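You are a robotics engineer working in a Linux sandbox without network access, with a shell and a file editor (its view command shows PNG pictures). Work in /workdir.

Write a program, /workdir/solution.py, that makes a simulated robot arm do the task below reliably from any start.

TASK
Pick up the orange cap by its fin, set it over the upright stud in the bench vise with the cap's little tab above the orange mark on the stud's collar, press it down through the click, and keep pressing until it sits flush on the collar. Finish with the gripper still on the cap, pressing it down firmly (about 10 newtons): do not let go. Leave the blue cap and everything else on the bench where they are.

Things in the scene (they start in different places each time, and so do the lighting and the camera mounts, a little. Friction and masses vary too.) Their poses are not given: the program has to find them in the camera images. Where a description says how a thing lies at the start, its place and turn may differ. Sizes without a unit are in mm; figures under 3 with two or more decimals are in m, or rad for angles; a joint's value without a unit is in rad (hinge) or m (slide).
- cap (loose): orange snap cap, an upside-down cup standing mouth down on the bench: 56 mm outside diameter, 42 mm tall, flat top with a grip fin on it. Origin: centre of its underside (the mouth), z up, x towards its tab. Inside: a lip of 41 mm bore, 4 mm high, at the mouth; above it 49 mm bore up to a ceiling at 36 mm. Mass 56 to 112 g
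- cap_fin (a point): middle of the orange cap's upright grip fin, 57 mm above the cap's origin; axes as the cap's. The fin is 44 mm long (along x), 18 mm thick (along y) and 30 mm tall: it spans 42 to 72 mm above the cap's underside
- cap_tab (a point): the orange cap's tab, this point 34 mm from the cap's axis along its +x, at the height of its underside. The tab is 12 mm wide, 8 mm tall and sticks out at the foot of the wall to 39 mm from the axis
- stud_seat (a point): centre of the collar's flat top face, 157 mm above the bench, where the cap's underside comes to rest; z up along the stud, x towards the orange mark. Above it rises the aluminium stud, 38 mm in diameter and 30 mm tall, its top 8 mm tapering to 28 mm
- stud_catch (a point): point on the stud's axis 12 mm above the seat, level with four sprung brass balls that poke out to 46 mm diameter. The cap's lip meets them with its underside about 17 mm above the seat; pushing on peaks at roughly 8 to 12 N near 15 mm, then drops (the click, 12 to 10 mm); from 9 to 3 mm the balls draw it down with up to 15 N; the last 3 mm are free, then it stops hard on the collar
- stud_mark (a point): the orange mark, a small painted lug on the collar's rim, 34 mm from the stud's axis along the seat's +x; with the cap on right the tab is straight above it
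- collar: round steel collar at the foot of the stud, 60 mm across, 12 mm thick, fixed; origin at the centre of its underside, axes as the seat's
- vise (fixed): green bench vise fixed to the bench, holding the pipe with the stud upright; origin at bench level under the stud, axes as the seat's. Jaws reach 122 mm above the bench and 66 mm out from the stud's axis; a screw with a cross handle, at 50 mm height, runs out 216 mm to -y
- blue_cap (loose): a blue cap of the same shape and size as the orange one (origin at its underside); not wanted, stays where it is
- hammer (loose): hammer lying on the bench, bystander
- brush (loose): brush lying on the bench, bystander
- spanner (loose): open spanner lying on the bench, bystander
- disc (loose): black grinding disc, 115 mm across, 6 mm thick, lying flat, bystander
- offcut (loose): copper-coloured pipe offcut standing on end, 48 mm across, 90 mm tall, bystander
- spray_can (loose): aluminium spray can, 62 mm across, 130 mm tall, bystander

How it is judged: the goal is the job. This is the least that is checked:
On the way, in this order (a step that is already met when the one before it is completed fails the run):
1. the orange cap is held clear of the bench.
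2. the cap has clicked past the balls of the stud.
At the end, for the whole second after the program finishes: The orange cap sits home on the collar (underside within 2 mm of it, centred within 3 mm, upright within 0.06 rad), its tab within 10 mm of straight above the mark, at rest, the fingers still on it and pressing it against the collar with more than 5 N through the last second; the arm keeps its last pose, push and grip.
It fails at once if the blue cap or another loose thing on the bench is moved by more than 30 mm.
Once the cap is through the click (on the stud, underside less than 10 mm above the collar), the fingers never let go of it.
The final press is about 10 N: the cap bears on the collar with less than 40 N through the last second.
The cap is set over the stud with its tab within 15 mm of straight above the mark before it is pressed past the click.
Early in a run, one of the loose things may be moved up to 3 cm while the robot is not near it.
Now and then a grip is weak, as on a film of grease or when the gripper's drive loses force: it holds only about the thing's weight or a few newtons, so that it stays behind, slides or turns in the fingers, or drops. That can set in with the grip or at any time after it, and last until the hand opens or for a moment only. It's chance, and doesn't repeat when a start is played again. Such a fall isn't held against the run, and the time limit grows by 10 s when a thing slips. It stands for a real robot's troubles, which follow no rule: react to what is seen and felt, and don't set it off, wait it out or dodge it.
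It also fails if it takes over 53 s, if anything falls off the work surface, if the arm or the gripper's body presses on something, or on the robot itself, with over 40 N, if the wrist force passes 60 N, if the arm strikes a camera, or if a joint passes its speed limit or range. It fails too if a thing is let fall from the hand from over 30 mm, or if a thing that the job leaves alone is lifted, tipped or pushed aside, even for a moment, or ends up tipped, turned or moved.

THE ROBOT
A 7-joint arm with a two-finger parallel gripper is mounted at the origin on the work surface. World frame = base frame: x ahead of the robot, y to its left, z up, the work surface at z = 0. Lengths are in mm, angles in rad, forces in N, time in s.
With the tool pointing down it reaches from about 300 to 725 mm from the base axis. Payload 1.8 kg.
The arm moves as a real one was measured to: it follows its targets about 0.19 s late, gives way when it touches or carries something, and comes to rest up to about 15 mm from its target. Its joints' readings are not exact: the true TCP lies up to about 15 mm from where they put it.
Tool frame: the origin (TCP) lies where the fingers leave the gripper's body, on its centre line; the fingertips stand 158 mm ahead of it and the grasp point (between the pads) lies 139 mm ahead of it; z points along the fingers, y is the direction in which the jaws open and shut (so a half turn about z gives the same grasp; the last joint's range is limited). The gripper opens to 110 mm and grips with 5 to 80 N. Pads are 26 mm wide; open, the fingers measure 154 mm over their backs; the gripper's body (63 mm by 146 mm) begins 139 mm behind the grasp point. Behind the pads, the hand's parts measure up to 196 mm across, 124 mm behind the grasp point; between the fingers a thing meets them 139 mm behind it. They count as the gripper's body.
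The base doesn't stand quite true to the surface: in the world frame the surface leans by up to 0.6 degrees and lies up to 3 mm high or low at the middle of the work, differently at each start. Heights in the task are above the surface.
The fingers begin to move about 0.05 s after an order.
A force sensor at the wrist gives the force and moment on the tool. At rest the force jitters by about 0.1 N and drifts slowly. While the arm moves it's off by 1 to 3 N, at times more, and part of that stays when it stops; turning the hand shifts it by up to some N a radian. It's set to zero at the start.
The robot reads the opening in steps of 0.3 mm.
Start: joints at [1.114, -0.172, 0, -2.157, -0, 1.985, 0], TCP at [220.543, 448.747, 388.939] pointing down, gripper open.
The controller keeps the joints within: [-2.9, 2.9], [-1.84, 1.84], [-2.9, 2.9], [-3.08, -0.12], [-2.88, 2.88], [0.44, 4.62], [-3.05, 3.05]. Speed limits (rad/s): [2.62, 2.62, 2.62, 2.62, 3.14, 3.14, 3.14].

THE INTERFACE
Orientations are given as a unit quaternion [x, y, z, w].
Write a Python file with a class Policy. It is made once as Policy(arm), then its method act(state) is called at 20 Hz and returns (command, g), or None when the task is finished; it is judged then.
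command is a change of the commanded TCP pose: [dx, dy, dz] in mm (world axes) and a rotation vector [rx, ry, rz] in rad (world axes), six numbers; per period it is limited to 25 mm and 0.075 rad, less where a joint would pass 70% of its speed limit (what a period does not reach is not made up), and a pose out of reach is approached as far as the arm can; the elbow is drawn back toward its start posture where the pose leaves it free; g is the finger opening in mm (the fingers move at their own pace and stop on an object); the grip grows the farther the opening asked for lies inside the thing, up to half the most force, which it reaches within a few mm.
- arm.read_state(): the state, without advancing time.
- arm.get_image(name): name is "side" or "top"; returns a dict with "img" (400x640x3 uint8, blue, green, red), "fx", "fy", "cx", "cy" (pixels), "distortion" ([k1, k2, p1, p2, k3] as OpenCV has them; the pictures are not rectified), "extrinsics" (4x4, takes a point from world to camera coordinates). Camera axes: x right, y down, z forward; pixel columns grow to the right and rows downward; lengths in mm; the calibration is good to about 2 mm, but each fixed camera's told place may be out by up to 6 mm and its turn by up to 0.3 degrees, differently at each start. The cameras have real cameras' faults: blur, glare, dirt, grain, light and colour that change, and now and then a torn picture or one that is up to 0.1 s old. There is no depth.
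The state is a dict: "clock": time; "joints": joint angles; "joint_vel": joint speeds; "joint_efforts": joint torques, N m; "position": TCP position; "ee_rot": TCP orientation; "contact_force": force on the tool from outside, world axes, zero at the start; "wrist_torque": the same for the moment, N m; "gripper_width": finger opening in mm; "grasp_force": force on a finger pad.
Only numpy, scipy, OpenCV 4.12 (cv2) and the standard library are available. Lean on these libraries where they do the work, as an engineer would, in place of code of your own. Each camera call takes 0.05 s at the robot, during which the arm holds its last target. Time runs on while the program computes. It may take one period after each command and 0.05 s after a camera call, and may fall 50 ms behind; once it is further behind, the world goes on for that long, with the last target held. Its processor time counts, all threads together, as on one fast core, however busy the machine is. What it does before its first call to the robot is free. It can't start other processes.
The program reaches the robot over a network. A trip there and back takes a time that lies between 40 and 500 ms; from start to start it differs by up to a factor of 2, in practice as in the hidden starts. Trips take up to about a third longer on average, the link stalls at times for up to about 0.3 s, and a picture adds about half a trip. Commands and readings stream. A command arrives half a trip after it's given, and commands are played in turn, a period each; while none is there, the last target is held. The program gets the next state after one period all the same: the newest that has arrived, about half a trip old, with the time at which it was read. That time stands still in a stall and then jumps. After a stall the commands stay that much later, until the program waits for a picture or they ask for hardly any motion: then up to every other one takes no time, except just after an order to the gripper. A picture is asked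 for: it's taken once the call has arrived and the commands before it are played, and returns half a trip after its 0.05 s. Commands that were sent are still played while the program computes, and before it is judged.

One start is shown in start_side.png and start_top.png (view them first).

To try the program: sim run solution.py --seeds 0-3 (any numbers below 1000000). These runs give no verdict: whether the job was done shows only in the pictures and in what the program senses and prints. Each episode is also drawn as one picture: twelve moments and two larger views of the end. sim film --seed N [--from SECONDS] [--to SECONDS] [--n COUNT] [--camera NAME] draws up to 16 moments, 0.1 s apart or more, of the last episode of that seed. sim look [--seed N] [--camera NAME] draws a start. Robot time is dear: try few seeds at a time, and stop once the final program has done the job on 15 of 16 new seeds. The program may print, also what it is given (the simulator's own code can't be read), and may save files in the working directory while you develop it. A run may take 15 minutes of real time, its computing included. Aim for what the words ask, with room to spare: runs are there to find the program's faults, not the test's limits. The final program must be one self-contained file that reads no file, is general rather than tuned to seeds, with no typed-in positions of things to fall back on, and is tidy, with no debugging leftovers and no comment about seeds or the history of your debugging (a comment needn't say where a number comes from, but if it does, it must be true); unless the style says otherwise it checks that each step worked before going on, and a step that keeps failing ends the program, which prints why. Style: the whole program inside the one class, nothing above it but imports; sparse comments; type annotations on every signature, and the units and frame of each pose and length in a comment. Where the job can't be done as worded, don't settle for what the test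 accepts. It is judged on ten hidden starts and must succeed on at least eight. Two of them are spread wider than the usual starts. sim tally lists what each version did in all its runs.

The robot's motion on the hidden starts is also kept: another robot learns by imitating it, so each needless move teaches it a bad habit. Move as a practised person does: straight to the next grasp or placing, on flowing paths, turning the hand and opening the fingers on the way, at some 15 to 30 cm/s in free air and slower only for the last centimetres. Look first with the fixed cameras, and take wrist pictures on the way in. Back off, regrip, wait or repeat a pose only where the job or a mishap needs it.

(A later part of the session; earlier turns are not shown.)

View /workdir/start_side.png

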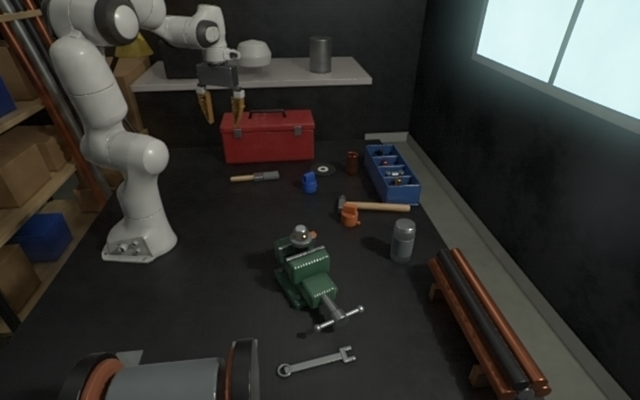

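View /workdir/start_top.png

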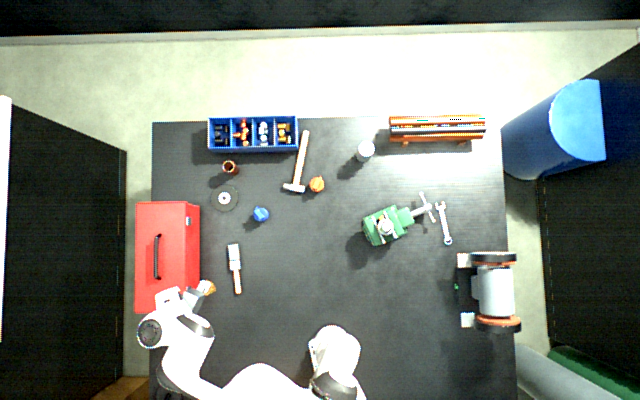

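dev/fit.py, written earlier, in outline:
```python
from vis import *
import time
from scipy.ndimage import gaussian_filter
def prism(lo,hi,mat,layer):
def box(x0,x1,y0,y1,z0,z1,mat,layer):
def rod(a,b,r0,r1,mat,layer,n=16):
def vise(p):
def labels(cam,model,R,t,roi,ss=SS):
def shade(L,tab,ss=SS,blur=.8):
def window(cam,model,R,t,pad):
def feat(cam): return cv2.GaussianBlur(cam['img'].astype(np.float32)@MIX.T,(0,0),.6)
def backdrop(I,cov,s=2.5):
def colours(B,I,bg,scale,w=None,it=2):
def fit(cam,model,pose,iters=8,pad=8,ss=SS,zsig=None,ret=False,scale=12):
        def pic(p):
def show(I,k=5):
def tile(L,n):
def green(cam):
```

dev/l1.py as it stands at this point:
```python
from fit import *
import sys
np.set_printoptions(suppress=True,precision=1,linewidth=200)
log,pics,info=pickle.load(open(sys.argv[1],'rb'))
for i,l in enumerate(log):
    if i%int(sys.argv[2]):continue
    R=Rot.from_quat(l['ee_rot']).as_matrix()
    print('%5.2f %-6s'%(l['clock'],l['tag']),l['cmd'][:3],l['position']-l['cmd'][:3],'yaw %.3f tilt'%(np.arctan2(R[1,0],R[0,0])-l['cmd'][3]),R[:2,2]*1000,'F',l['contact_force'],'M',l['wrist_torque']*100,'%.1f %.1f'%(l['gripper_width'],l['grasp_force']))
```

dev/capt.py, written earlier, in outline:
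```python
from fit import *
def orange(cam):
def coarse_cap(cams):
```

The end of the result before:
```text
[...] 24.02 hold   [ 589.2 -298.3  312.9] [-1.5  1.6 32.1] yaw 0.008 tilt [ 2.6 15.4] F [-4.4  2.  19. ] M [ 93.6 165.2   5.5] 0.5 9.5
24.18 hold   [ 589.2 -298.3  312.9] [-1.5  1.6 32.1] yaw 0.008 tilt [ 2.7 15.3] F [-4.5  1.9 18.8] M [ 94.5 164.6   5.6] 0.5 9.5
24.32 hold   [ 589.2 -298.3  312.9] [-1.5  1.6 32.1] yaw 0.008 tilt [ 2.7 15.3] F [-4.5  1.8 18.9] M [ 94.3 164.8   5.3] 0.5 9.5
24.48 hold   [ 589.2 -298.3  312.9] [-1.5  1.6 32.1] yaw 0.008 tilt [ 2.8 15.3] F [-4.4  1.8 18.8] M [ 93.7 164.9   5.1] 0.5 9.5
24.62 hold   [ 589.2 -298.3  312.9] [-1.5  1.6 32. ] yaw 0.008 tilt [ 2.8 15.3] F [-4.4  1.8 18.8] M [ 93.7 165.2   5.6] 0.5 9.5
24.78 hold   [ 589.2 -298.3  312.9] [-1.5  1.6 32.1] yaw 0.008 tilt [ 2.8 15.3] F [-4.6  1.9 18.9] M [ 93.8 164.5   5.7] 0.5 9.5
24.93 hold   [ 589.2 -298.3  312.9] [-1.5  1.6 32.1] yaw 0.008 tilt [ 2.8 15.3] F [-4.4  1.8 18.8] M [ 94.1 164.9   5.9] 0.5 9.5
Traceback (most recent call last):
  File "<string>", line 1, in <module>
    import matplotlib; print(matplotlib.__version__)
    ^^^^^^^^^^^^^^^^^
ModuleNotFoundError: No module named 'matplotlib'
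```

```bash
cd /workdir; cat > dev/v3.py <<'E'
from fit import *
out=[]
for f in ('458','604','675'):
    log,pics,info=pickle.load(open(f'data/exp_{f}.pkl','rb'))
    for tag,n,im,st in pics:
        if (n=='side' and tag in('start','hover2','grip','over','end')) or (n=='top' and tag=='start'):
            R=Rot.from_quat(st['ee_rot']).as_matrix();p=st['position'];u,v=proj(im,p+R[:,2]*110).astype(int)
            I=cv2.resize(im['img'][v-52:v+52,u-32:u+32],None,fx=5,fy=5,interpolation=cv2.INTER_CUBIC)
            for s in(-1,1):
                for z in (0,158):
                    q=(proj(im,p+R@[0,s*st['gripper_width']/2,z])-[u-32,v-52]+.5)*5;cv2.circle(I,tuple(q.astype(int)),2,(0,255,0),-1)
            out.append(I)
cv2.imwrite('data/F.png',tile(out,6))
E
python3 dev/v3.py; python3 dev/l1.py data/exp_458.pkl 4 | grep -E "down|close|lift|ins|hold"
```

View /workdir/data/F.png

```text
 5.87 down   [461.9 246.1 258.8] [-2.1 -3.5 -1.3] yaw 0.013 tilt [ -2.8 -11.3] F [ 1.6 -1.7  0. ] M [-0.2 -9.9 -1.5] 60.1 0.0
 6.36 down   [461.9 246.1 251.6] [-2.1 -3.5  5.8] yaw 0.013 tilt [ -3. -11.] F [ 1.6 -1.7 -0.2] M [-0.1 -9.7 -1.8] 60.1 0.0
 6.55 down   [461.9 246.1 238.7] [-2.2 -3.5 17.6] yaw 0.013 tilt [ -4.8 -12. ] F [ 1.2 -2.   0.2] M [-1.2 -8.1 -1.7] 60.1 0.0
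 6.75 down   [461.9 246.1 224.7] [-1.  -2.9 23.9] yaw 0.013 tilt [ -5.8 -13.7] F [ 1.8 -1.6  0.6] M [  1.1 -11.4  -2.6] 60.1 0.0
 6.95 down   [461.9 246.1 214. ] [-0.3 -2.7 19.8] yaw 0.013 tilt [ -6.7 -16. ] F [ 1.5 -1.5  0.4] M [  1.2 -11.2  -1.4] 60.1 0.0
 7.15 down   [461.9 246.1 211.1] [-0.1 -2.7  8.6] yaw 0.014 tilt [ -8.2 -18.3] F [ 1.9 -1.1  0.3] M [  1.3 -11.1  -1.5] 60.1 0.0
 7.35 down   [461.9 246.1 211.1] [ 0.2 -2.6  1. ] yaw 0.014 tilt [ -9.1 -19.3] F [ 2.1 -1.5 -0.1] M [  2.1 -11.4  -1.5] 60.1 0.0
 7.55 down   [461.9 246.1 211.1] [ 0.5 -2.5  0. ] yaw 0.014 tilt [ -8.8 -18.7] F [ 1.9 -1.6  0. ] M [  1.9 -11.6  -1.6] 60.1 0.0
 8.02 close  [461.9 246.1 211.1] [ 0.5 -2.4  0. ] yaw 0.014 tilt [ -8.8 -17.8] F [ 1.9 -1.7  0.1] M [  1.5 -11.7  -2. ] 60.1 0.0
 8.21 close  [461.9 246.1 211.1] [ 0.6 -2.3  0.1] yaw 0.014 tilt [ -8.1 -17.3] F [ 1.6 -1.8  1.8] M [-9.7 -5.9 -1.6] 16.0 40.0
 8.42 close  [461.9 246.1 211.1] [ 0.7 -2.3  0.1] yaw 0.014 tilt [ -8.2 -16.9] F [ 1.6 -1.9  1.6] M [-5.4 -1.3 -1.1] 16.0 40.0
 8.62 close  [461.9 246.1 211.1] [ 0.7 -2.4  0.1] yaw 0.013 tilt [ -8.4 -16.7] F [ 1.4 -2.2  1.8] M [-6.1 -0.1 -0.9] 16.0 40.0
 8.82 close  [461.9 246.1 211.1] [ 0.7 -2.4  0.1] yaw 0.013 tilt [ -8.5 -16.4] F [ 1.3 -1.9  1.6] M [-6.8  0.3 -1.1] 16.0 40.0
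 9.01 close  [461.9 246.1 211.1] [ 0.7 -2.5  0.1] yaw 0.013 tilt [ -8.6 -16.2] F [ 1.5 -2.   1.8] M [-9.  -0.3 -0.8] 16.0 40.0
 9.55 lift   [461.9 246.1 218.9] [ 0.8 -2.6 -7.7] yaw 0.013 tilt [ -8.9 -15.7] F [ 1.5 -2.1  1.8] M [-9.9 -1.9 -1.5] 16.0 40.0
 9.75 lift   [461.9 246.1 248.1] [  0.8  -2.6 -36.9] yaw 0.013 tilt [ -8.9 -15.6] F [ 1.6 -2.1  0.5] M [-5.2 -9.8 -1.6] 16.0 40.0
 9.95 lift   [461.9 246.1 289.9] [  1.7  -1.6 -73.1] yaw 0.013 tilt [ -2.8 -11.8] F [ 1.4 -1.4 -2.2] M [  0.1 -10.5  -1.5] 16.0 40.0
10.14 lift   [461.9 246.1 334.2] [  3.7  -0.2 -89.6] yaw 0.013 tilt [-1.1 -9.3] F [ 2.1 -0.7 -2.7] M [ -0.5 -11.   -1.9] 16.0 40.0
10.35 lift   [461.9 246.1 370.9] [  4.7   0.5 -77.1] yaw 0.013 tilt [ 2.7 -4.9] F [ 1.9 -2.6 -1.3] M [-1.4 -9.9 -1.5] 16.0 40.0
10.54 lift   [461.9 246.1 390.2] [  3.3  -0.1 -51.5] yaw 0.013 tilt [ 6.3 -1.3] F [ 2.9 -2.1  0.4] M [-3.3 -8.2 -1.3] 16.0 40.0
10.75 lift   [461.9 246.1 391.1] [  1.8  -0.9 -17.1] yaw 0.013 tilt [8.8 0.9] F [ 1.4 -2.4  1. ] M [-3.7 -6.5 -1.5] 16.0 40.0
10.95 lift   [461.9 246.1 391.1] [ 1.6 -1.  -4.6] yaw 0.013 tilt [9.6 1.4] F [ 2.  -1.6 -0.2] M [-2.7 -8.7 -1.9] 16.0 40.0
15.88 ins    [ 522.9 -126.1  419.5] [-1.8 -0.8 -2.2] yaw -0.011 tilt [  3.4 -19.8] F [ 1.7 -2.7 -0.5] M [-4.8 -9.8 -3. ] 16.0 40.0
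16.07 ins    [ 522.9 -126.1  416.7] [-1.8 -0.8  0.3] yaw -0.011 tilt [  2.7 -19.7] F [ 1.7 -2.7 -0.4] M [-4.3 -9.8 -3. ] 16.0 40.0
16.27 ins    [ 522.9 -126.1  413.9] [-1.5 -0.8  1.3] yaw -0.012 tilt [ -0.6 -19.3] F [ 1.8 -2.8 -0.5] M [ -3.8 -10.8  -2.8] 16.0 40.0
16.40 ins    [ 522.9 -126.1  411.1] [-1.3 -0.8  2.7] yaw -0.012 tilt [ -3.2 -19. ] F [ 1.3 -2.9 -0.5] M [ -4.4 -11.4  -2.9] 16.0 40.0
16.68 ins    [ 522.9 -126.1  408.3] [-0.9 -0.9  2.7] yaw -0.013 tilt [ -8.4 -18.3] F [ 1.7 -2.3 -0.3] M [ -3.9 -13.   -2.2] 16.0 40.0
16.88 ins    [ 522.9 -126.1  405.5] [-0.6 -1.   3.8] yaw -0.013 tilt [-11.6 -17.7] F [ 1.9 -2.5 -0.5] M [ -5.  -14.7  -2.5] 16.0 40.0
17.07 ins    [ 522.9 -126.1  402.7] [-0.7 -1.   4.4] yaw -0.013 tilt [-15.8 -16.8] F [ 2.  -2.7 -0.4] M [ -5.1 -16.   -3.4] 16.0 40.0
17.27 ins    [ 522.9 -126.1  399.9] [-1.2 -0.8  4.7] yaw -0.013 tilt [-20.  -15.9] F [ 1.8 -2.7 -0.5] M [ -5.6 -14.7  -2.6] 16.0 40.0
17.48 ins    [ 522.9 -126.1  397.1] [-1.3 -0.8  4.6] yaw -0.013 tilt [-20.8 -15.6] F [ 1.9 -2.4 -0.9] M [ -6.4 -16.2  -2.6] 16.0 40.0
17.67 ins    [ 522.9 -126.1  394.3] [-1.2 -0.8  4.7] yaw -0.013 tilt [-21.  -15.6] F [ 1.4 -2.7 -0.7] M [ -5.9 -16.   -2.4] 16.0 40.0
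17.87 ins    [ 522.9 -126.1  391.5] [-1.2 -0.8  4.7] yaw -0.013 tilt [-21.  -15.6] F [ 1.8 -2.4 -0.6] M [ -5.3 -15.9  -2.5] 16.0 40.0
18.07 ins    [ 522.9 -126.1  388.7] [-1.2 -0.8  4.7] yaw -0.013 tilt [-21.  -15.5] F [ 1.8 -2.1 -0.2] M [ -5.  -17.1  -2.9] 16.0 40.0
18.27 ins    [ 522.9 -126.1  385.9] [-0.9 -1.2  5.1] yaw -0.013 tilt [-19.  -16.2] F [ 1.9 -2.9 -0.2] M [-18.2 -24.3  -2.3] 16.0 40.0
18.38 ins    [ 522.9 -126.1  383.1] [-0.7 -1.5  6.9] yaw -0.013 tilt [-17.9 -16.6] F [ 2.1 -3.   0.3] M [-25.5 -25.6  -2.4] 16.0 40.0
18.68 ins    [ 522.9 -126.1  380.3] [-0.5 -2.5  6.6] yaw -0.014 tilt [-15.9 -17.3] F [ 2.2 -3.3 -0.3] M [-35.3 -28.2  -1.9] 15.8 40.0
18.88 ins    [ 522.9 -126.1  377.5] [-0.3 -2.5  6.2] yaw -0.013 tilt [-16.1 -17.5] F [ 2. -3.  1.] M [-29.7 -28.9  -2.4] 15.8 40.0
19.07 ins    [ 522.9 -126.1  374.7] [-0.1 -2.6  8.7] yaw -0.013 tilt [-14.7 -18. ] F [ 1.7 -3.5  1.8] M [-39.  -10.   -2.7] 15.8 40.0
19.27 ins    [ 522.9 -126.1  371.9] [-0.1 -3.1 10.9] yaw -0.014 tilt [-13.3 -18.4] F [ 1.2 -3.2  3.9] M [-34.4   9.7  -2.8] 15.8 40.0
19.48 ins    [ 522.9 -126.1  369.1] [-0.  -3.  13.5] yaw -0.014 tilt [-13.  -18.6] F [ 0.7 -3.3  5.3] M [-38.2  31.1  -2.3] 15.8 40.0
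19.68 ins    [ 522.9 -126.1  366.3] [ 0.  -3.  16.2] yaw -0.014 tilt [-12.5 -18.8] F [ 0.4 -3.1  7.4] M [-29.1  52.5  -4.1] 15.8 40.0
19.88 ins    [ 522.9 -126.1  363.5] [ 0.1 -3.  18.8] yaw -0.014 tilt [-11.9 -19.1] F [-0.3 -3.   9.3] M [-25.4  70.8  -3.9] 15.8 40.0
20.07 ins    [ 522.9 -126.1  360.7] [ 0.2 -3.  21.5] yaw -0.013 tilt [-11.3 -19.4] F [-0.3 -2.7 11. ] M [-18.7  90.   -5.5] 15.8 40.0
20.27 ins    [ 522.9 -126.1  357.9] [ 0.4 -3.1 24. ] yaw -0.013 tilt [ -9.7 -19.8] F [-0.7 -2.8 12.7] M [-21.  102.   -2.9] 15.8 40.0
20.48 ins    [ 522.9 -126.1  355.1] [ 0.7 -3.  26.5] yaw -0.013 tilt [ -7.9 -20.3] F [-1.  -2.7 14.5] M [-18.4 116.5  -3.1] 15.8 40.0
20.68 ins    [ 522.9 -126.1  352.3] [ 0.9 -2.9 28.3] yaw -0.012 tilt [ -6.1 -20.8] F [-0.5 -2.9 13.3] M [-27.1 105.   -3.7] 15.8 40.0
20.87 ins    [ 522.9 -126.1  349.5] [-0.9 -3.  21.9] yaw -0.013 tilt [ -8.6 -20.1] F [ 2.  -2.6  0.2] M [  7.8 -18.1  -3.2] 15.8 40.0
21.07 hold   [ 522.9 -126.1  349.5] [-0.7 -3.  16.4] yaw -0.013 tilt [ -7.4 -17.9] F [ 0.3 -3.3  8.5] M [-14.6  48.9  -0.2] 16.0 40.0
21.27 hold   [ 522.9 -126.1  349.5] [-0.5 -3.  16.4] yaw -0.012 tilt [ -6.8 -18.1] F [ 0.1 -3.   9.4] M [-3.5 52.9 -0.3] 16.0 40.0
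21.48 hold   [ 522.9 -126.1  349.5] [-0.5 -2.9 16.4] yaw -0.012 tilt [ -6.8 -18.2] F [-0.  -3.   9.4] M [-5.7 53.5 -0.5] 16.0 40.0
21.68 hold   [ 522.9 -126.1  349.5] [-0.5 -2.9 16.4] yaw -0.012 tilt [ -6.8 -18.2] F [-0.  -3.2  9.2] M [-5.7 53.9  0.1] 16.0 40.0
21.88 hold   [ 522.9 -126.1  349.5] [-0.5 -2.9 16.4] yaw -0.012 tilt [ -6.8 -18.3] F [-0.  -3.2  9. ] M [-5.4 54.1 -0.9] 16.0 40.0
22.07 hold   [ 522.9 -126.1  349.5] [-0.5 -2.9 16.4] yaw -0.012 tilt [ -6.8 -18.3] F [-0.1 -3.1  9.3] M [-4.7 53.5 -0.2] 16.0 40.0
22.15 hold   [ 522.9 -126.1  349.5] [-0.5 -2.9 16.4] yaw -0.012 tilt [ -6.8 -18.3] F [-0.2 -2.9  9.3] M [-5.2 53.8 -0.7] 16.0 40.0
```

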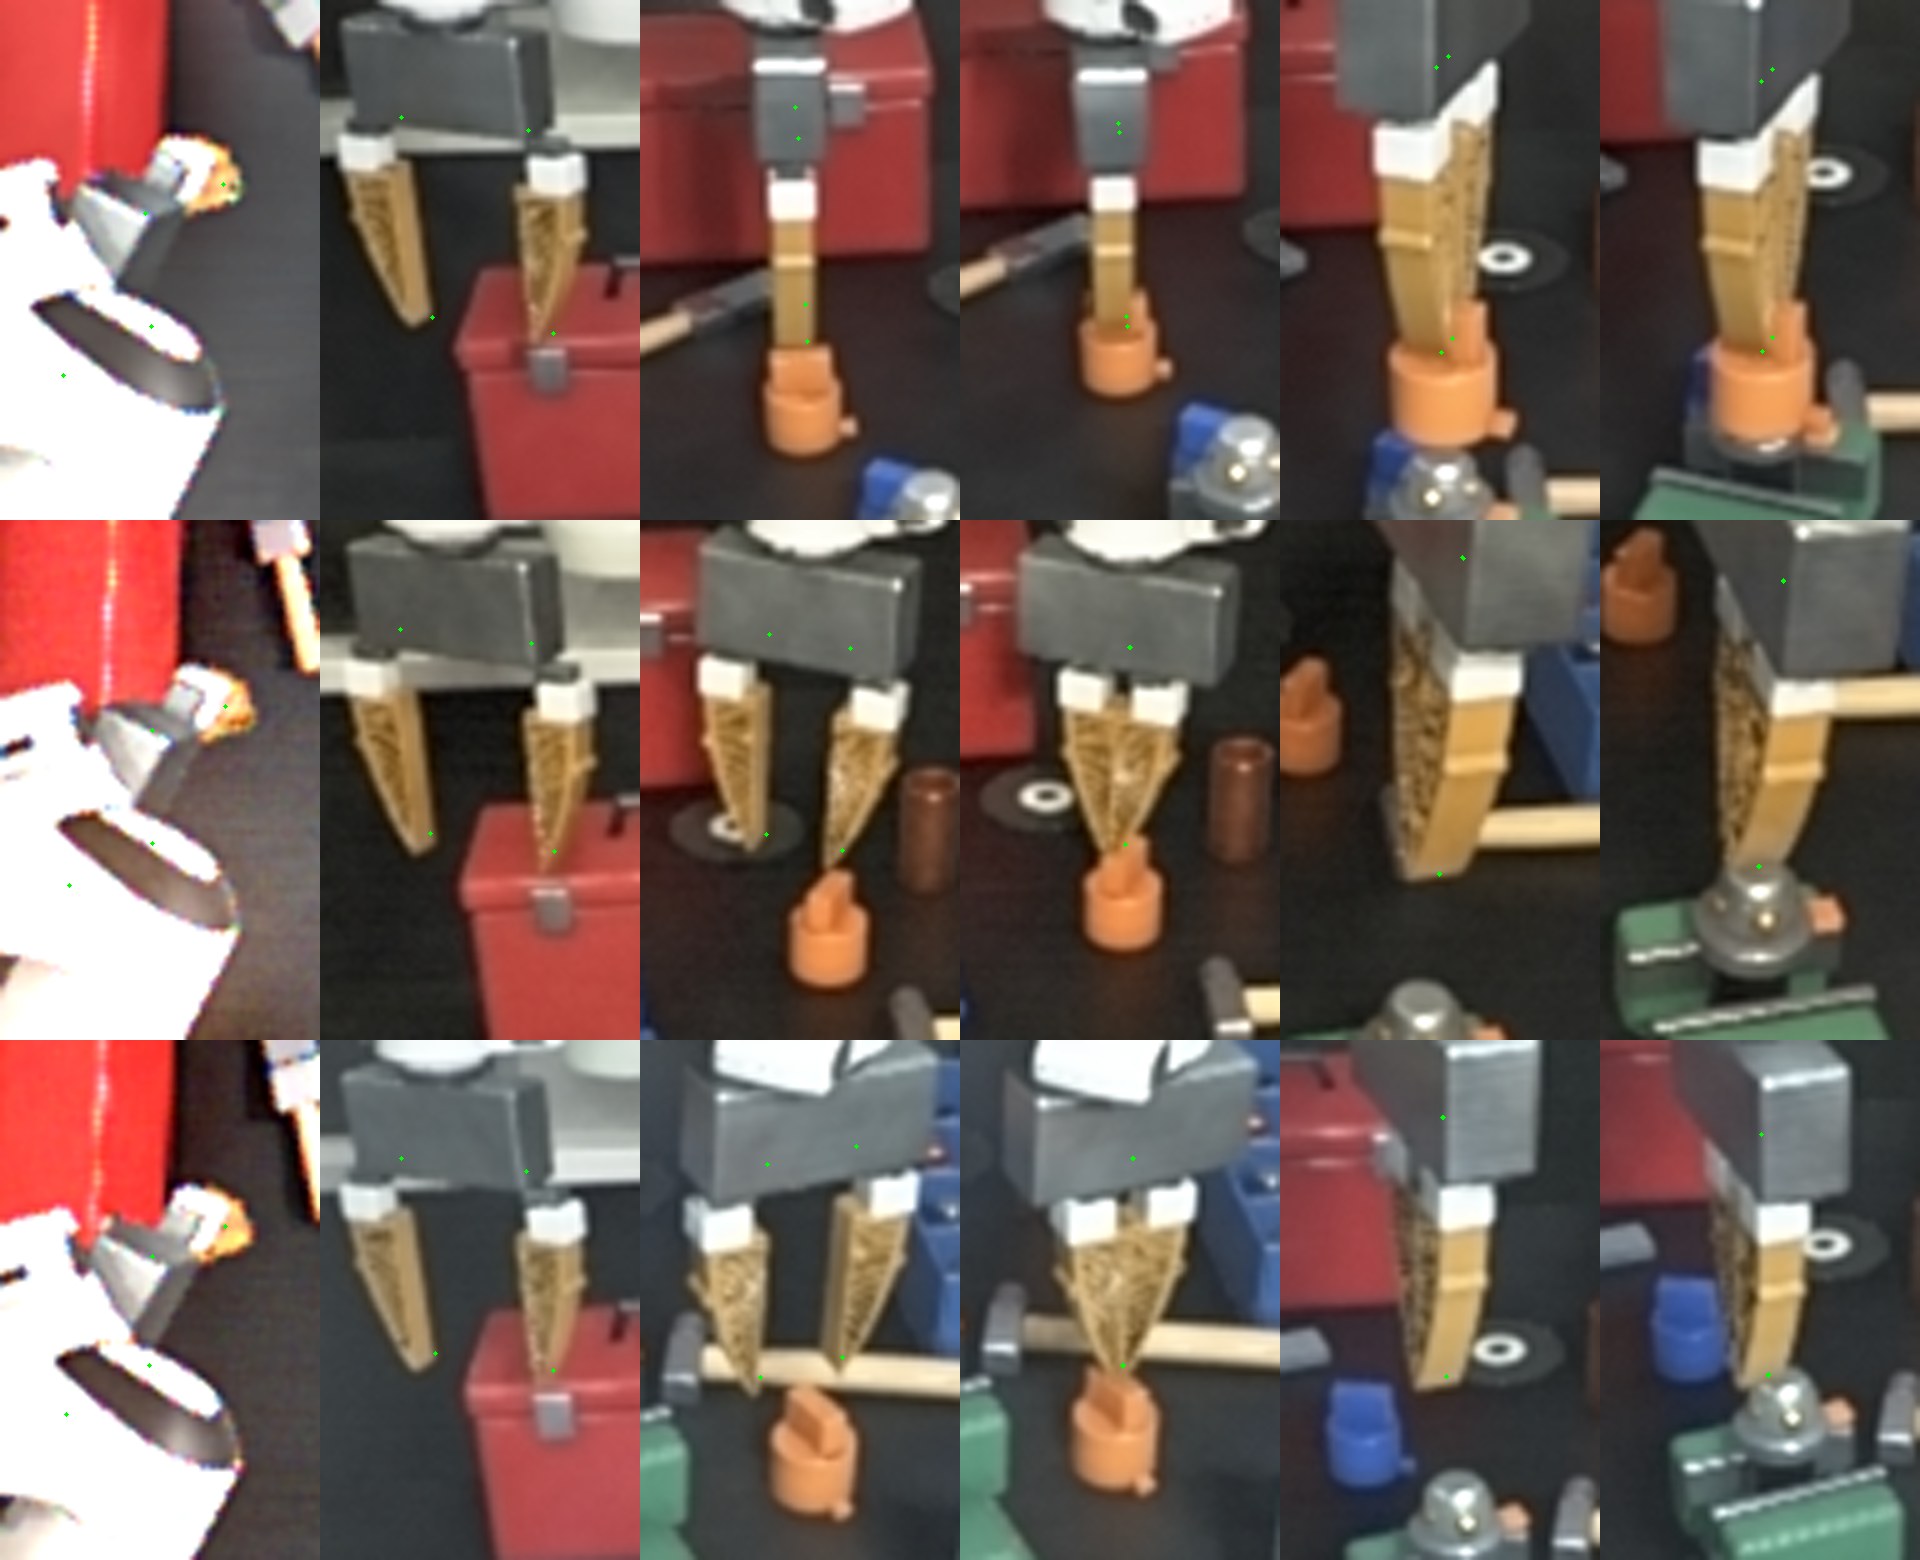

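```bash
cd /workdir; sim film --seed 3 --from 0.4 --to 3.4 --n 16 --camera top; cat > dev/v4.py <<'E'
from capt import *
out=[]
for f in ('458','604','675'):
    log,pics,info=pickle.load(open(f'data/exp_{f}.pkl','rb'))
    for tag,n,im,st in pics:
        if n=='side' and tag in('start','hover'):
            c=coarse_cap([im]);print(f,tag,st['clock'],fit(im,CAP,[*c[0,:2],0,info['cap'][3]])[0])
        if n=='top' and tag in('hover','lift','over'):out.append(im['img'][90:330,160:480])
cv2.imwrite('data/F.png',cv2.resize(tile(out,3),None,fx=1.5,fy=1.5))
E
python3 dev/v4.py
```

View /workdir/data/F.png

```text
picture: /workdir/pics/part_0_3.png
458 start 0.2333 [454.17 245.45   0.     0.01]
458 hover 4.3667 [454.16 246.08   0.    -0.07]
604 start 0.225 [604.28 220.96   0.     1.02]
604 hover 4.4 [625.38 214.24   0.     1.07]
675 start 0.2167 [673.56  -7.61   0.    -1.19]
675 hover 4.5083 [689.04  -4.77   0.    -1.22]
```

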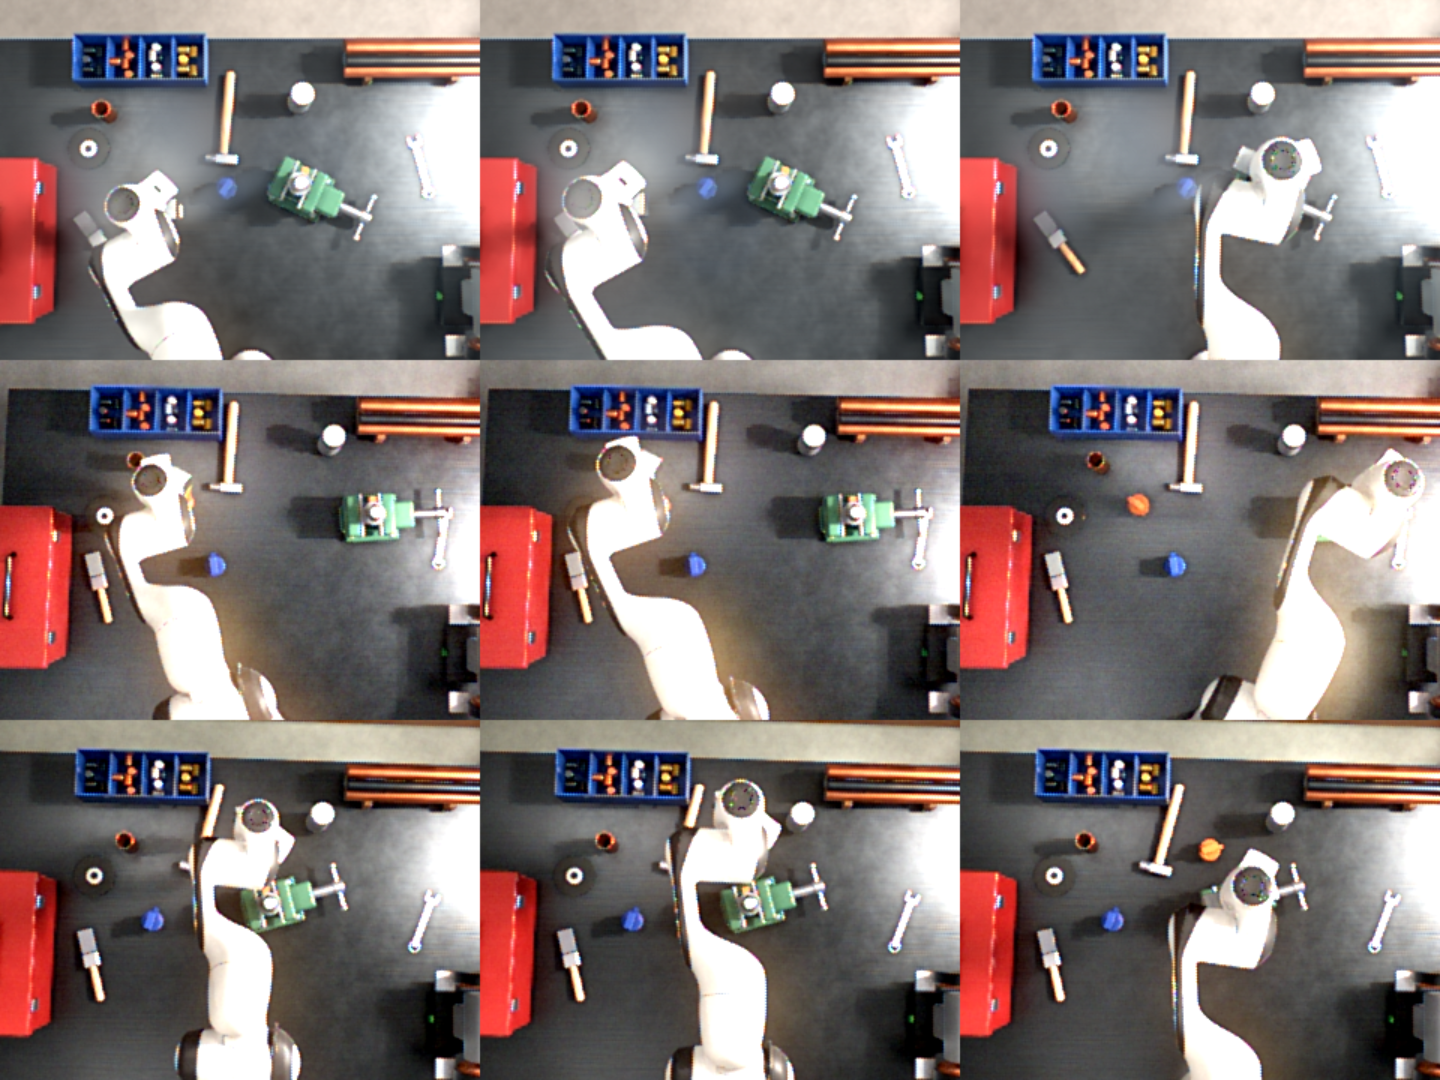

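View /workdir/pics/part_0_3.png

```bash
cd /workdir; cat > dev/hand.py <<'E'
from fit import *
import fit as FT
np.set_printoptions(suppress=True,precision=2,linewidth=160)
HP=dict(bz0=-72,bz1=0,wx=14,wy0=10,wy1=42,wz0=8,wz1=36,fx=13,fy0=38,fy1=35,fzk=70,tip=3,bx=31.5,by=73)
def hand(p,w):
    g=type('o',(),p);M=[]
    for s in(-1,1):
        o=np.array([[0,g.wz1],[g.fy0,g.wz1],[g.fy1,g.fzk],[g.tip,158],[0,158]]);o=np.c_[0*o[:,0],s*(o[:,0]+w/2),o[:,1]]
        M+=[prism(o-[g.fx,0,0],o+[g.fx,0,0],0,0),box(-g.wx,g.wx,s*(w/2+g.wy0),s*(w/2+g.wy1),g.wz0,g.wz1,1,1)]
    return M+[box(-g.bx,g.bx,-g.by,g.by,g.bz0,g.bz1,2,2)]
def axes(cam,t):
    E=cam['extrinsics'][:3,:3];d=t-centre(cam);d/=np.linalg.norm(d);a=np.cross(E[1],d);a/=np.linalg.norm(a);return np.array([a,np.cross(d,a),d])
def setup(cam,M,R,t,ss=4,scale=12):
    F=cam.setdefault('F',feat(cam));roi=window(cam,M,R,t,8);I=F[roi[1]:roi[3],roi[0]:roi[2]]
    B=shade(*labels(cam,M,R,t,roi,ss),ss,1.);bg=backdrop(I,B[...,::4].sum(-1));c,r,w=colours(B,I,bg,scale)
    def pic(M,R,t):
        L,tab=labels(cam,M,R,t,roi,ss);s=shade(L,np.c_[tab@c,tab[:,::4].sum(1)],ss,1.);return (s[...,:3]+(1-s[...,3:])*bg).ravel()
    return I,r,w,pic
def fit2(cam,M,R,t,iters=10):
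    t=t.copy();A=axes(cam,t)[:2]
    for it in range(iters):
        I,r,w,pic=setup(cam,M,R,t,scale=24 if it<iters//2 else 12)
        J=np.array([(pic(M,R,t+1.5*a)-pic(M,R,t-1.5*a))/3 for a in A],float);W=np.repeat(w,3)
        t+=1.4*np.linalg.solve((J*W)@J.T,(J*W)@r.ravel())@A
    return t,I,I-r.reshape(I.shape)
if __name__=='__main__':
    items=[]
    for f in ('458','604','675'):
        log,pics,info=pickle.load(open(f'data/exp_{f}.pkl','rb'))
        for tag,n,im,st in pics:
            if n=='side' and tag in('start','hover2','lift','over'):items.append([im,Rot.from_quat(st['ee_rot']).as_matrix(),st['position'].copy(),st['gripper_width'],st['position'],f+tag])
    for d in load(): items.append([d[1][1],items[0][1],items[0][4].copy(),110.4,items[0][4],'probe'])
    P=dict(HP);keys=[k for k in P if k not in('fx',)]
    for rd in range(7):
        H=np.zeros((len(keys),)*2);g=np.zeros(len(keys));tot=0;out=[]
        for it in items:
            cam,R,t,wd=it[:4];M=hand(P,wd);t[:],I,m=fit2(cam,M,R,t,10 if rd==0 else 4);out+=[show(I,3),show(m,3)]
            I,r,w,pic=setup(cam,M,R,t);wt=.2 if it[5]=='probe' else 1
            J=[(pic(hand({**P,k:P[k]+1.2},wd),R,t)-pic(hand({**P,k:P[k]-1.2},wd),R,t))/2.4 for k in keys]+[(pic(M,R,t+1.5*a)-pic(M,R,t-1.5*a))/3 for a in axes(cam,t)[:2]]
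            J=np.array(J,float);W=np.repeat(w,3)*wt;h=(J*W)@J.T;b=(J*W)@r.ravel();n=len(keys);tot+=np.log1p((r**2).sum(1)/144).sum()
            X=h[:n,n:]@np.linalg.inv(h[n:,n:]);H+=h[:n,:n]-X@h[n:,:n];g+=b[:n]-X@b[n:]
        d=np.linalg.solve(H+100*np.eye(len(keys)),g)
        for k,x in zip(keys,d):P[k]+=float(np.clip(1.4*x,-3,3))
        print(round(tot),{k:round(P[k],1) for k in keys})
    for it in items:print(it[5],axes(it[0],it[2])@(it[2]-it[4]))
    cv2.imwrite('data/F.png',tile(out[:32],8))
E
OMP_NUM_THREADS=1 python3 dev/hand.py
```

View /workdir/data/F.png

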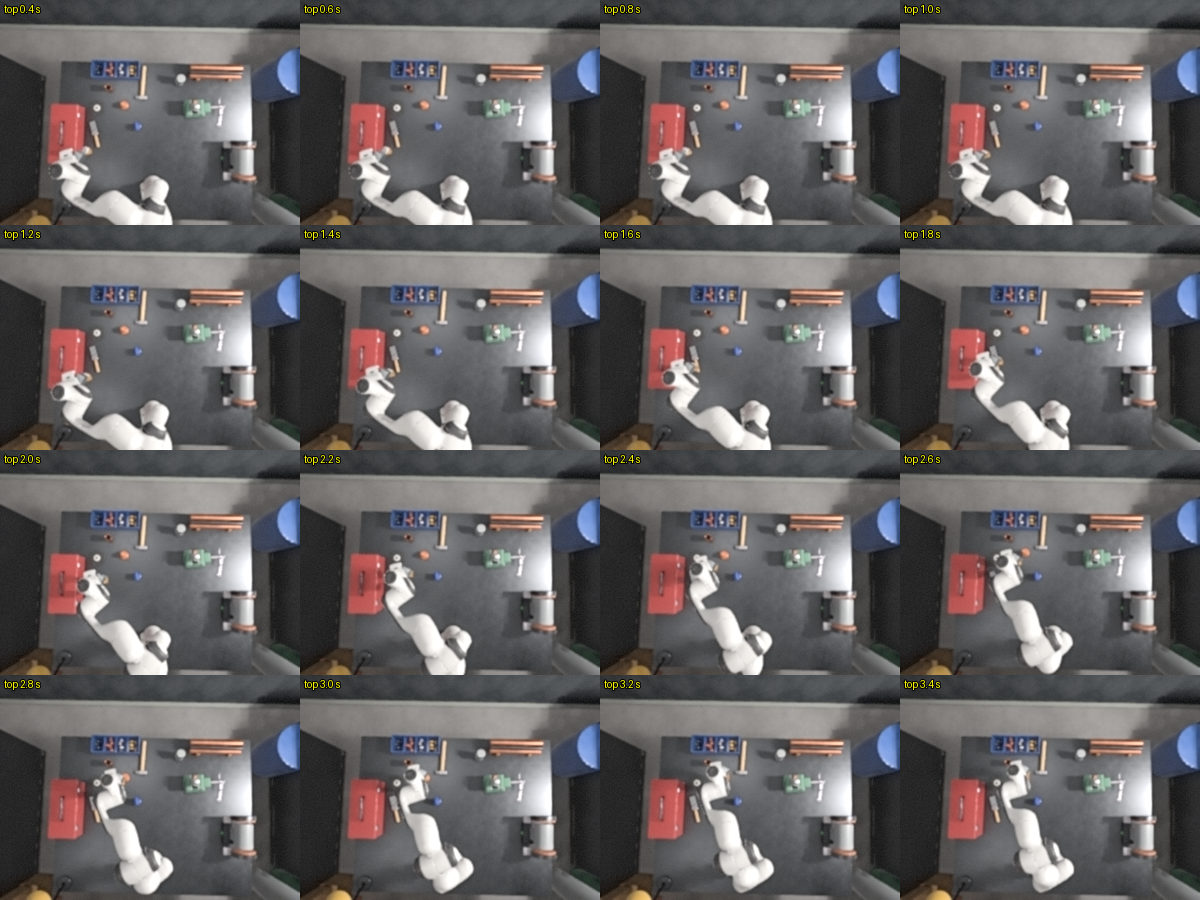

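```text
68465 {'bz0': -70.6, 'bz1': 1.8, 'wx': 14.0, 'wy0': 11.5, 'wy1': 42.3, 'wz0': 9.7, 'wz1': 37.3, 'fy0': 37.8, 'fy1': 37.0, 'fzk': 73.0, 'tip': 2.4, 'bx': 28.5, 'by': 71.1}
63229 {'bz0': -69.7, 'bz1': 2.4, 'wx': 14.1, 'wy0': 12.3, 'wy1': 42.2, 'wz0': 10.7, 'wz1': 38.2, 'fy0': 38.0, 'fy1': 37.7, 'fzk': 76.0, 'tip': 2.1, 'bx': 26.0, 'by': 70.9}
60638 {'bz0': -69.0, 'bz1': 2.4, 'wx': 14.1, 'wy0': 12.7, 'wy1': 42.2, 'wz0': 11.5, 'wz1': 38.9, 'fy0': 37.9, 'fy1': 38.2, 'fzk': 78.5, 'tip': 2.2, 'bx': 24.3, 'by': 71.4}
59417 {'bz0': -68.4, 'bz1': 2.1, 'wx': 14.1, 'wy0': 12.8, 'wy1': 42.1, 'wz0': 12.0, 'wz1': 39.5, 'fy0': 37.5, 'fy1': 38.6, 'fzk': 78.5, 'tip': 2.6, 'bx': 23.1, 'by': 72.3}
58730 {'bz0': -68.3, 'bz1': 1.4, 'wx': 14.1, 'wy0': 12.9, 'wy1': 42.1, 'wz0': 12.2, 'wz1': 39.8, 'fy0': 37.3, 'fy1': 39.0, 'fzk': 77.9, 'tip': 2.9, 'bx': 22.5, 'by': 72.8}
58408 {'bz0': -68.3, 'bz1': 0.9, 'wx': 14.1, 'wy0': 12.9, 'wy1': 42.1, 'wz0': 12.3, 'wz1': 39.9, 'fy0': 37.2, 'fy1': 39.2, 'fzk': 77.7, 'tip': 3.2, 'bx': 22.2, 'by': 73.0}
58342 {'bz0': -68.3, 'bz1': 0.6, 'wx': 14.1, 'wy0': 12.9, 'wy1': 42.0, 'wz0': 12.4, 'wz1': 40.0, 'fy0': 37.3, 'fy1': 39.2, 'fzk': 77.9, 'tip': 3.4, 'bx': 22.1, 'by': 73.0}
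458start [-7.56  0.18  0.05]
458hover2 [-7.02  1.58  0.05]
458lift [-5.33  0.95  0.05]
458over [-3.23  1.73  0.03]
604start [-2.57  8.22  0.09]
604hover2 [-5.05  6.33  0.08]
604lift [-4.61  6.29  0.08]
604over [-1.93  1.97  0.02]
675start [-6.42  6.21  0.08]
675hover2 [-5.04  5.6   0.06]
675lift [-3.62  5.17  0.07]
675over [-3.58  3.48  0.04]
probe [-7.58  0.24  0.05]
probe [-3.24  7.84  0.06]
probe [-4.31  2.39  0.03]
probe [-2.56  8.22  0.09]
probe [-9.96 -2.97  0.08]
probe [-11.3    1.99   0.1 ]
probe [-3.92  0.81  0.02]
probe [-12.72   2.93   0.13]
probe [-6.44  6.2   0.08]
probe [-12.73   1.61   0.12]
probe [-8.43 -5.88  0.06]
probe [-8.66 -2.73  0.06]
probe [-9.56 -0.75  0.06]
probe [-15.07   5.38   0.19]
```

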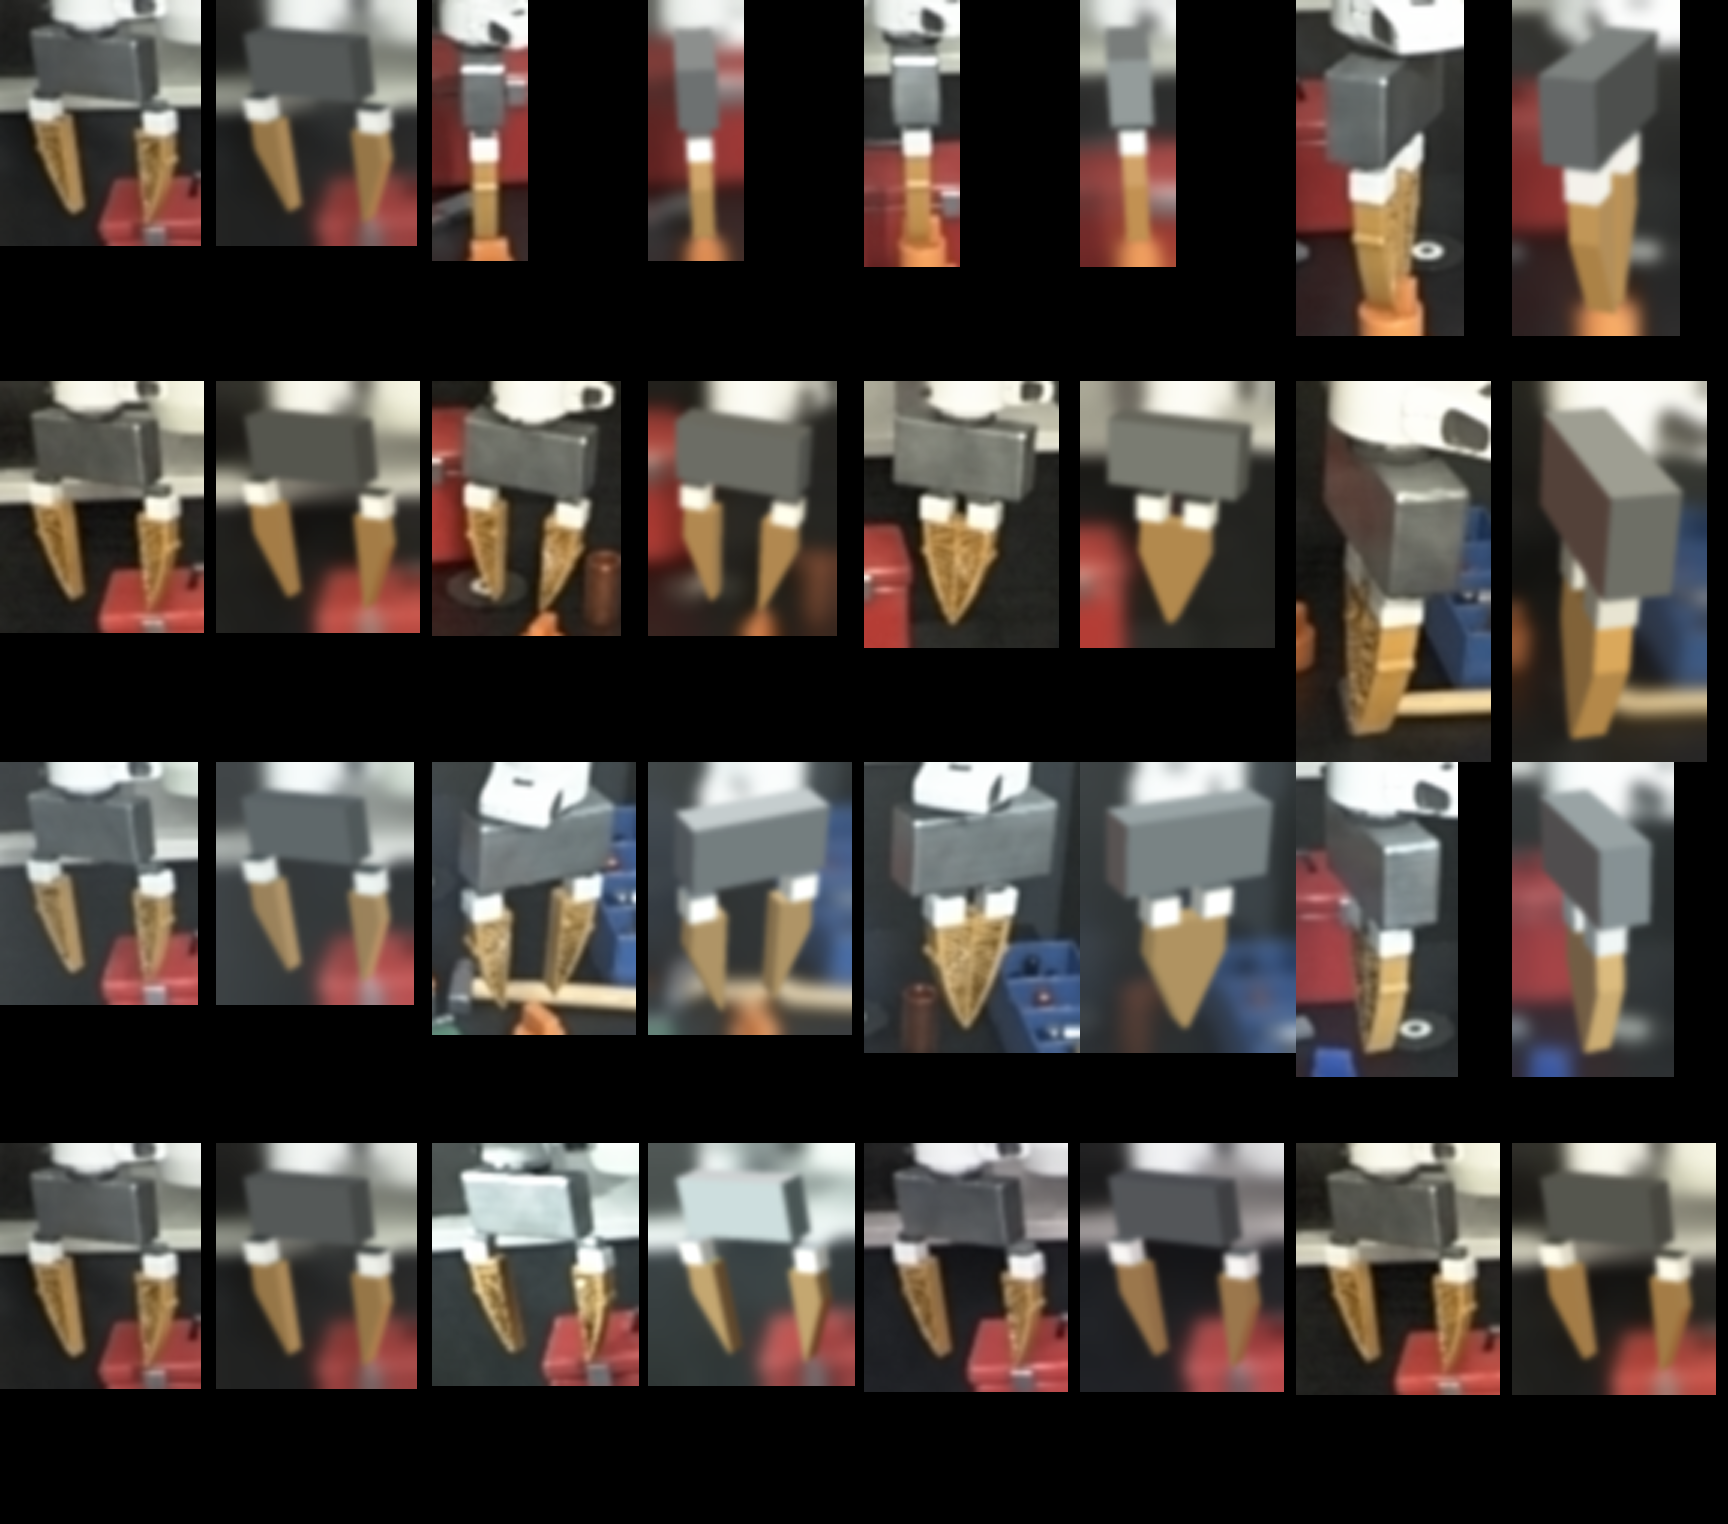

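```bash
cd /workdir; sim film --seed 8 --from 0.4 --to 3.4 --n 16 --camera side; cat > dev/t.py <<'E'
from fit import *
np.set_printoptions(suppress=True,precision=3,linewidth=160)
im=cv2.imread('pics/part_0_3.png').astype(float)
for k in range(13):
    c=im[225*(k//4):,300*(k%4):][97:112,117:132];o=np.clip(c[...,2]-c[...,0]-30,0,None);print(.4+.2*k,[round((o*g).sum()/o.sum(),2) for g in np.mgrid[:15,:15]])
DH=[(0,333,0),(0,0,-1),(0,316,1),(82.5,0,1),(-82.5,384,-1),(0,0,1),(88,0,1)]
def fk(q):
    T=np.eye(4)
    for (a,d,al),t in zip(DH,q):
        ca,sa=np.cos(al*np.pi/2),np.sin(al*np.pi/2);c,s=np.cos(t),np.sin(t)
        T=T@[[c,-s,0,a],[s*ca,c*ca,-sa,-d*sa],[s*sa,c*sa,ca,d*ca],[0,0,0,1]]
    return T
log,pics,info=pickle.load(open('data/exp_675.pkl','rb'))
for l in log[::60]:
    T=fk(l['joints']);print(l['joints'],T[:3,:3].T@(l['position']-T[:3,3]),Rot.from_matrix(T[:3,:3].T@Rot.from_quat(l['ee_rot']).as_matrix()).as_rotvec())
E
python3 dev/t.py; ls pics
```

```text
picture: /workdir/pics/part_1_8.png
0.4 [np.float64(7.61), np.float64(6.97)]
0.6000000000000001 [np.float64(7.61), np.float64(6.97)]
0.8 [np.float64(7.61), np.float64(6.97)]
1.0 [np.float64(7.62), np.float64(6.97)]
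1.2000000000000002 [np.float64(7.61), np.float64(6.96)]
1.4 [np.float64(7.61), np.float64(6.97)]
1.6 [np.float64(7.61), np.float64(6.97)]
1.8000000000000003 [np.float64(7.61), np.float64(6.97)]
2.0 [np.float64(7.6), np.float64(6.93)]
2.2 [np.float64(7.6), np.float64(6.93)]
2.4 [np.float64(7.59), np.float64(6.94)]
2.6 [np.float64(4.87), np.float64(8.26)]
2.8000000000000003 [np.float64(5.32), np.float64(8.7)]
[ 1.114 -0.171 -0.    -2.156  0.     1.985  0.   ] [  0.   -0.  190.5] [ 0. -0. -0.]
[ 0.267  0.475 -0.324 -1.682  0.158  2.137  1.18 ] [ -0.   -0.  190.5] [ 0. -0.  0.]
[ 0.066  0.5   -0.089 -1.665  0.065  2.152  1.262] [ -0.   -0.  190.5] [ 0. -0.  0.]
[ 0.02   0.376 -0.036 -1.462  0.027  1.847  1.286] [ -0.    0.  190.5] [ 0. -0.  0.]
[-0.113 -0.088  0.002 -1.992  0.009  1.884 -0.378] [  0.   -0.  190.5] [ 0.  0. -0.]
[-0.116 -0.108 -0.003 -2.051  0.009  1.925 -0.407] [  0.   -0.  190.5] [ 0.  0. -0.]
[-0.116 -0.091 -0.003 -2.134  0.009  2.028 -0.407] [  0.   -0.  190.5] [ 0.  0. -0.]
[-0.116 -0.083 -0.003 -2.167  0.009  2.076 -0.407] [  0.   -0.  190.5] [ 0.  0. -0.]
film_15_0.png
film_16_3.png
film_17_8.png
look_1.png
part_0_3.png
part_1_8.png
```

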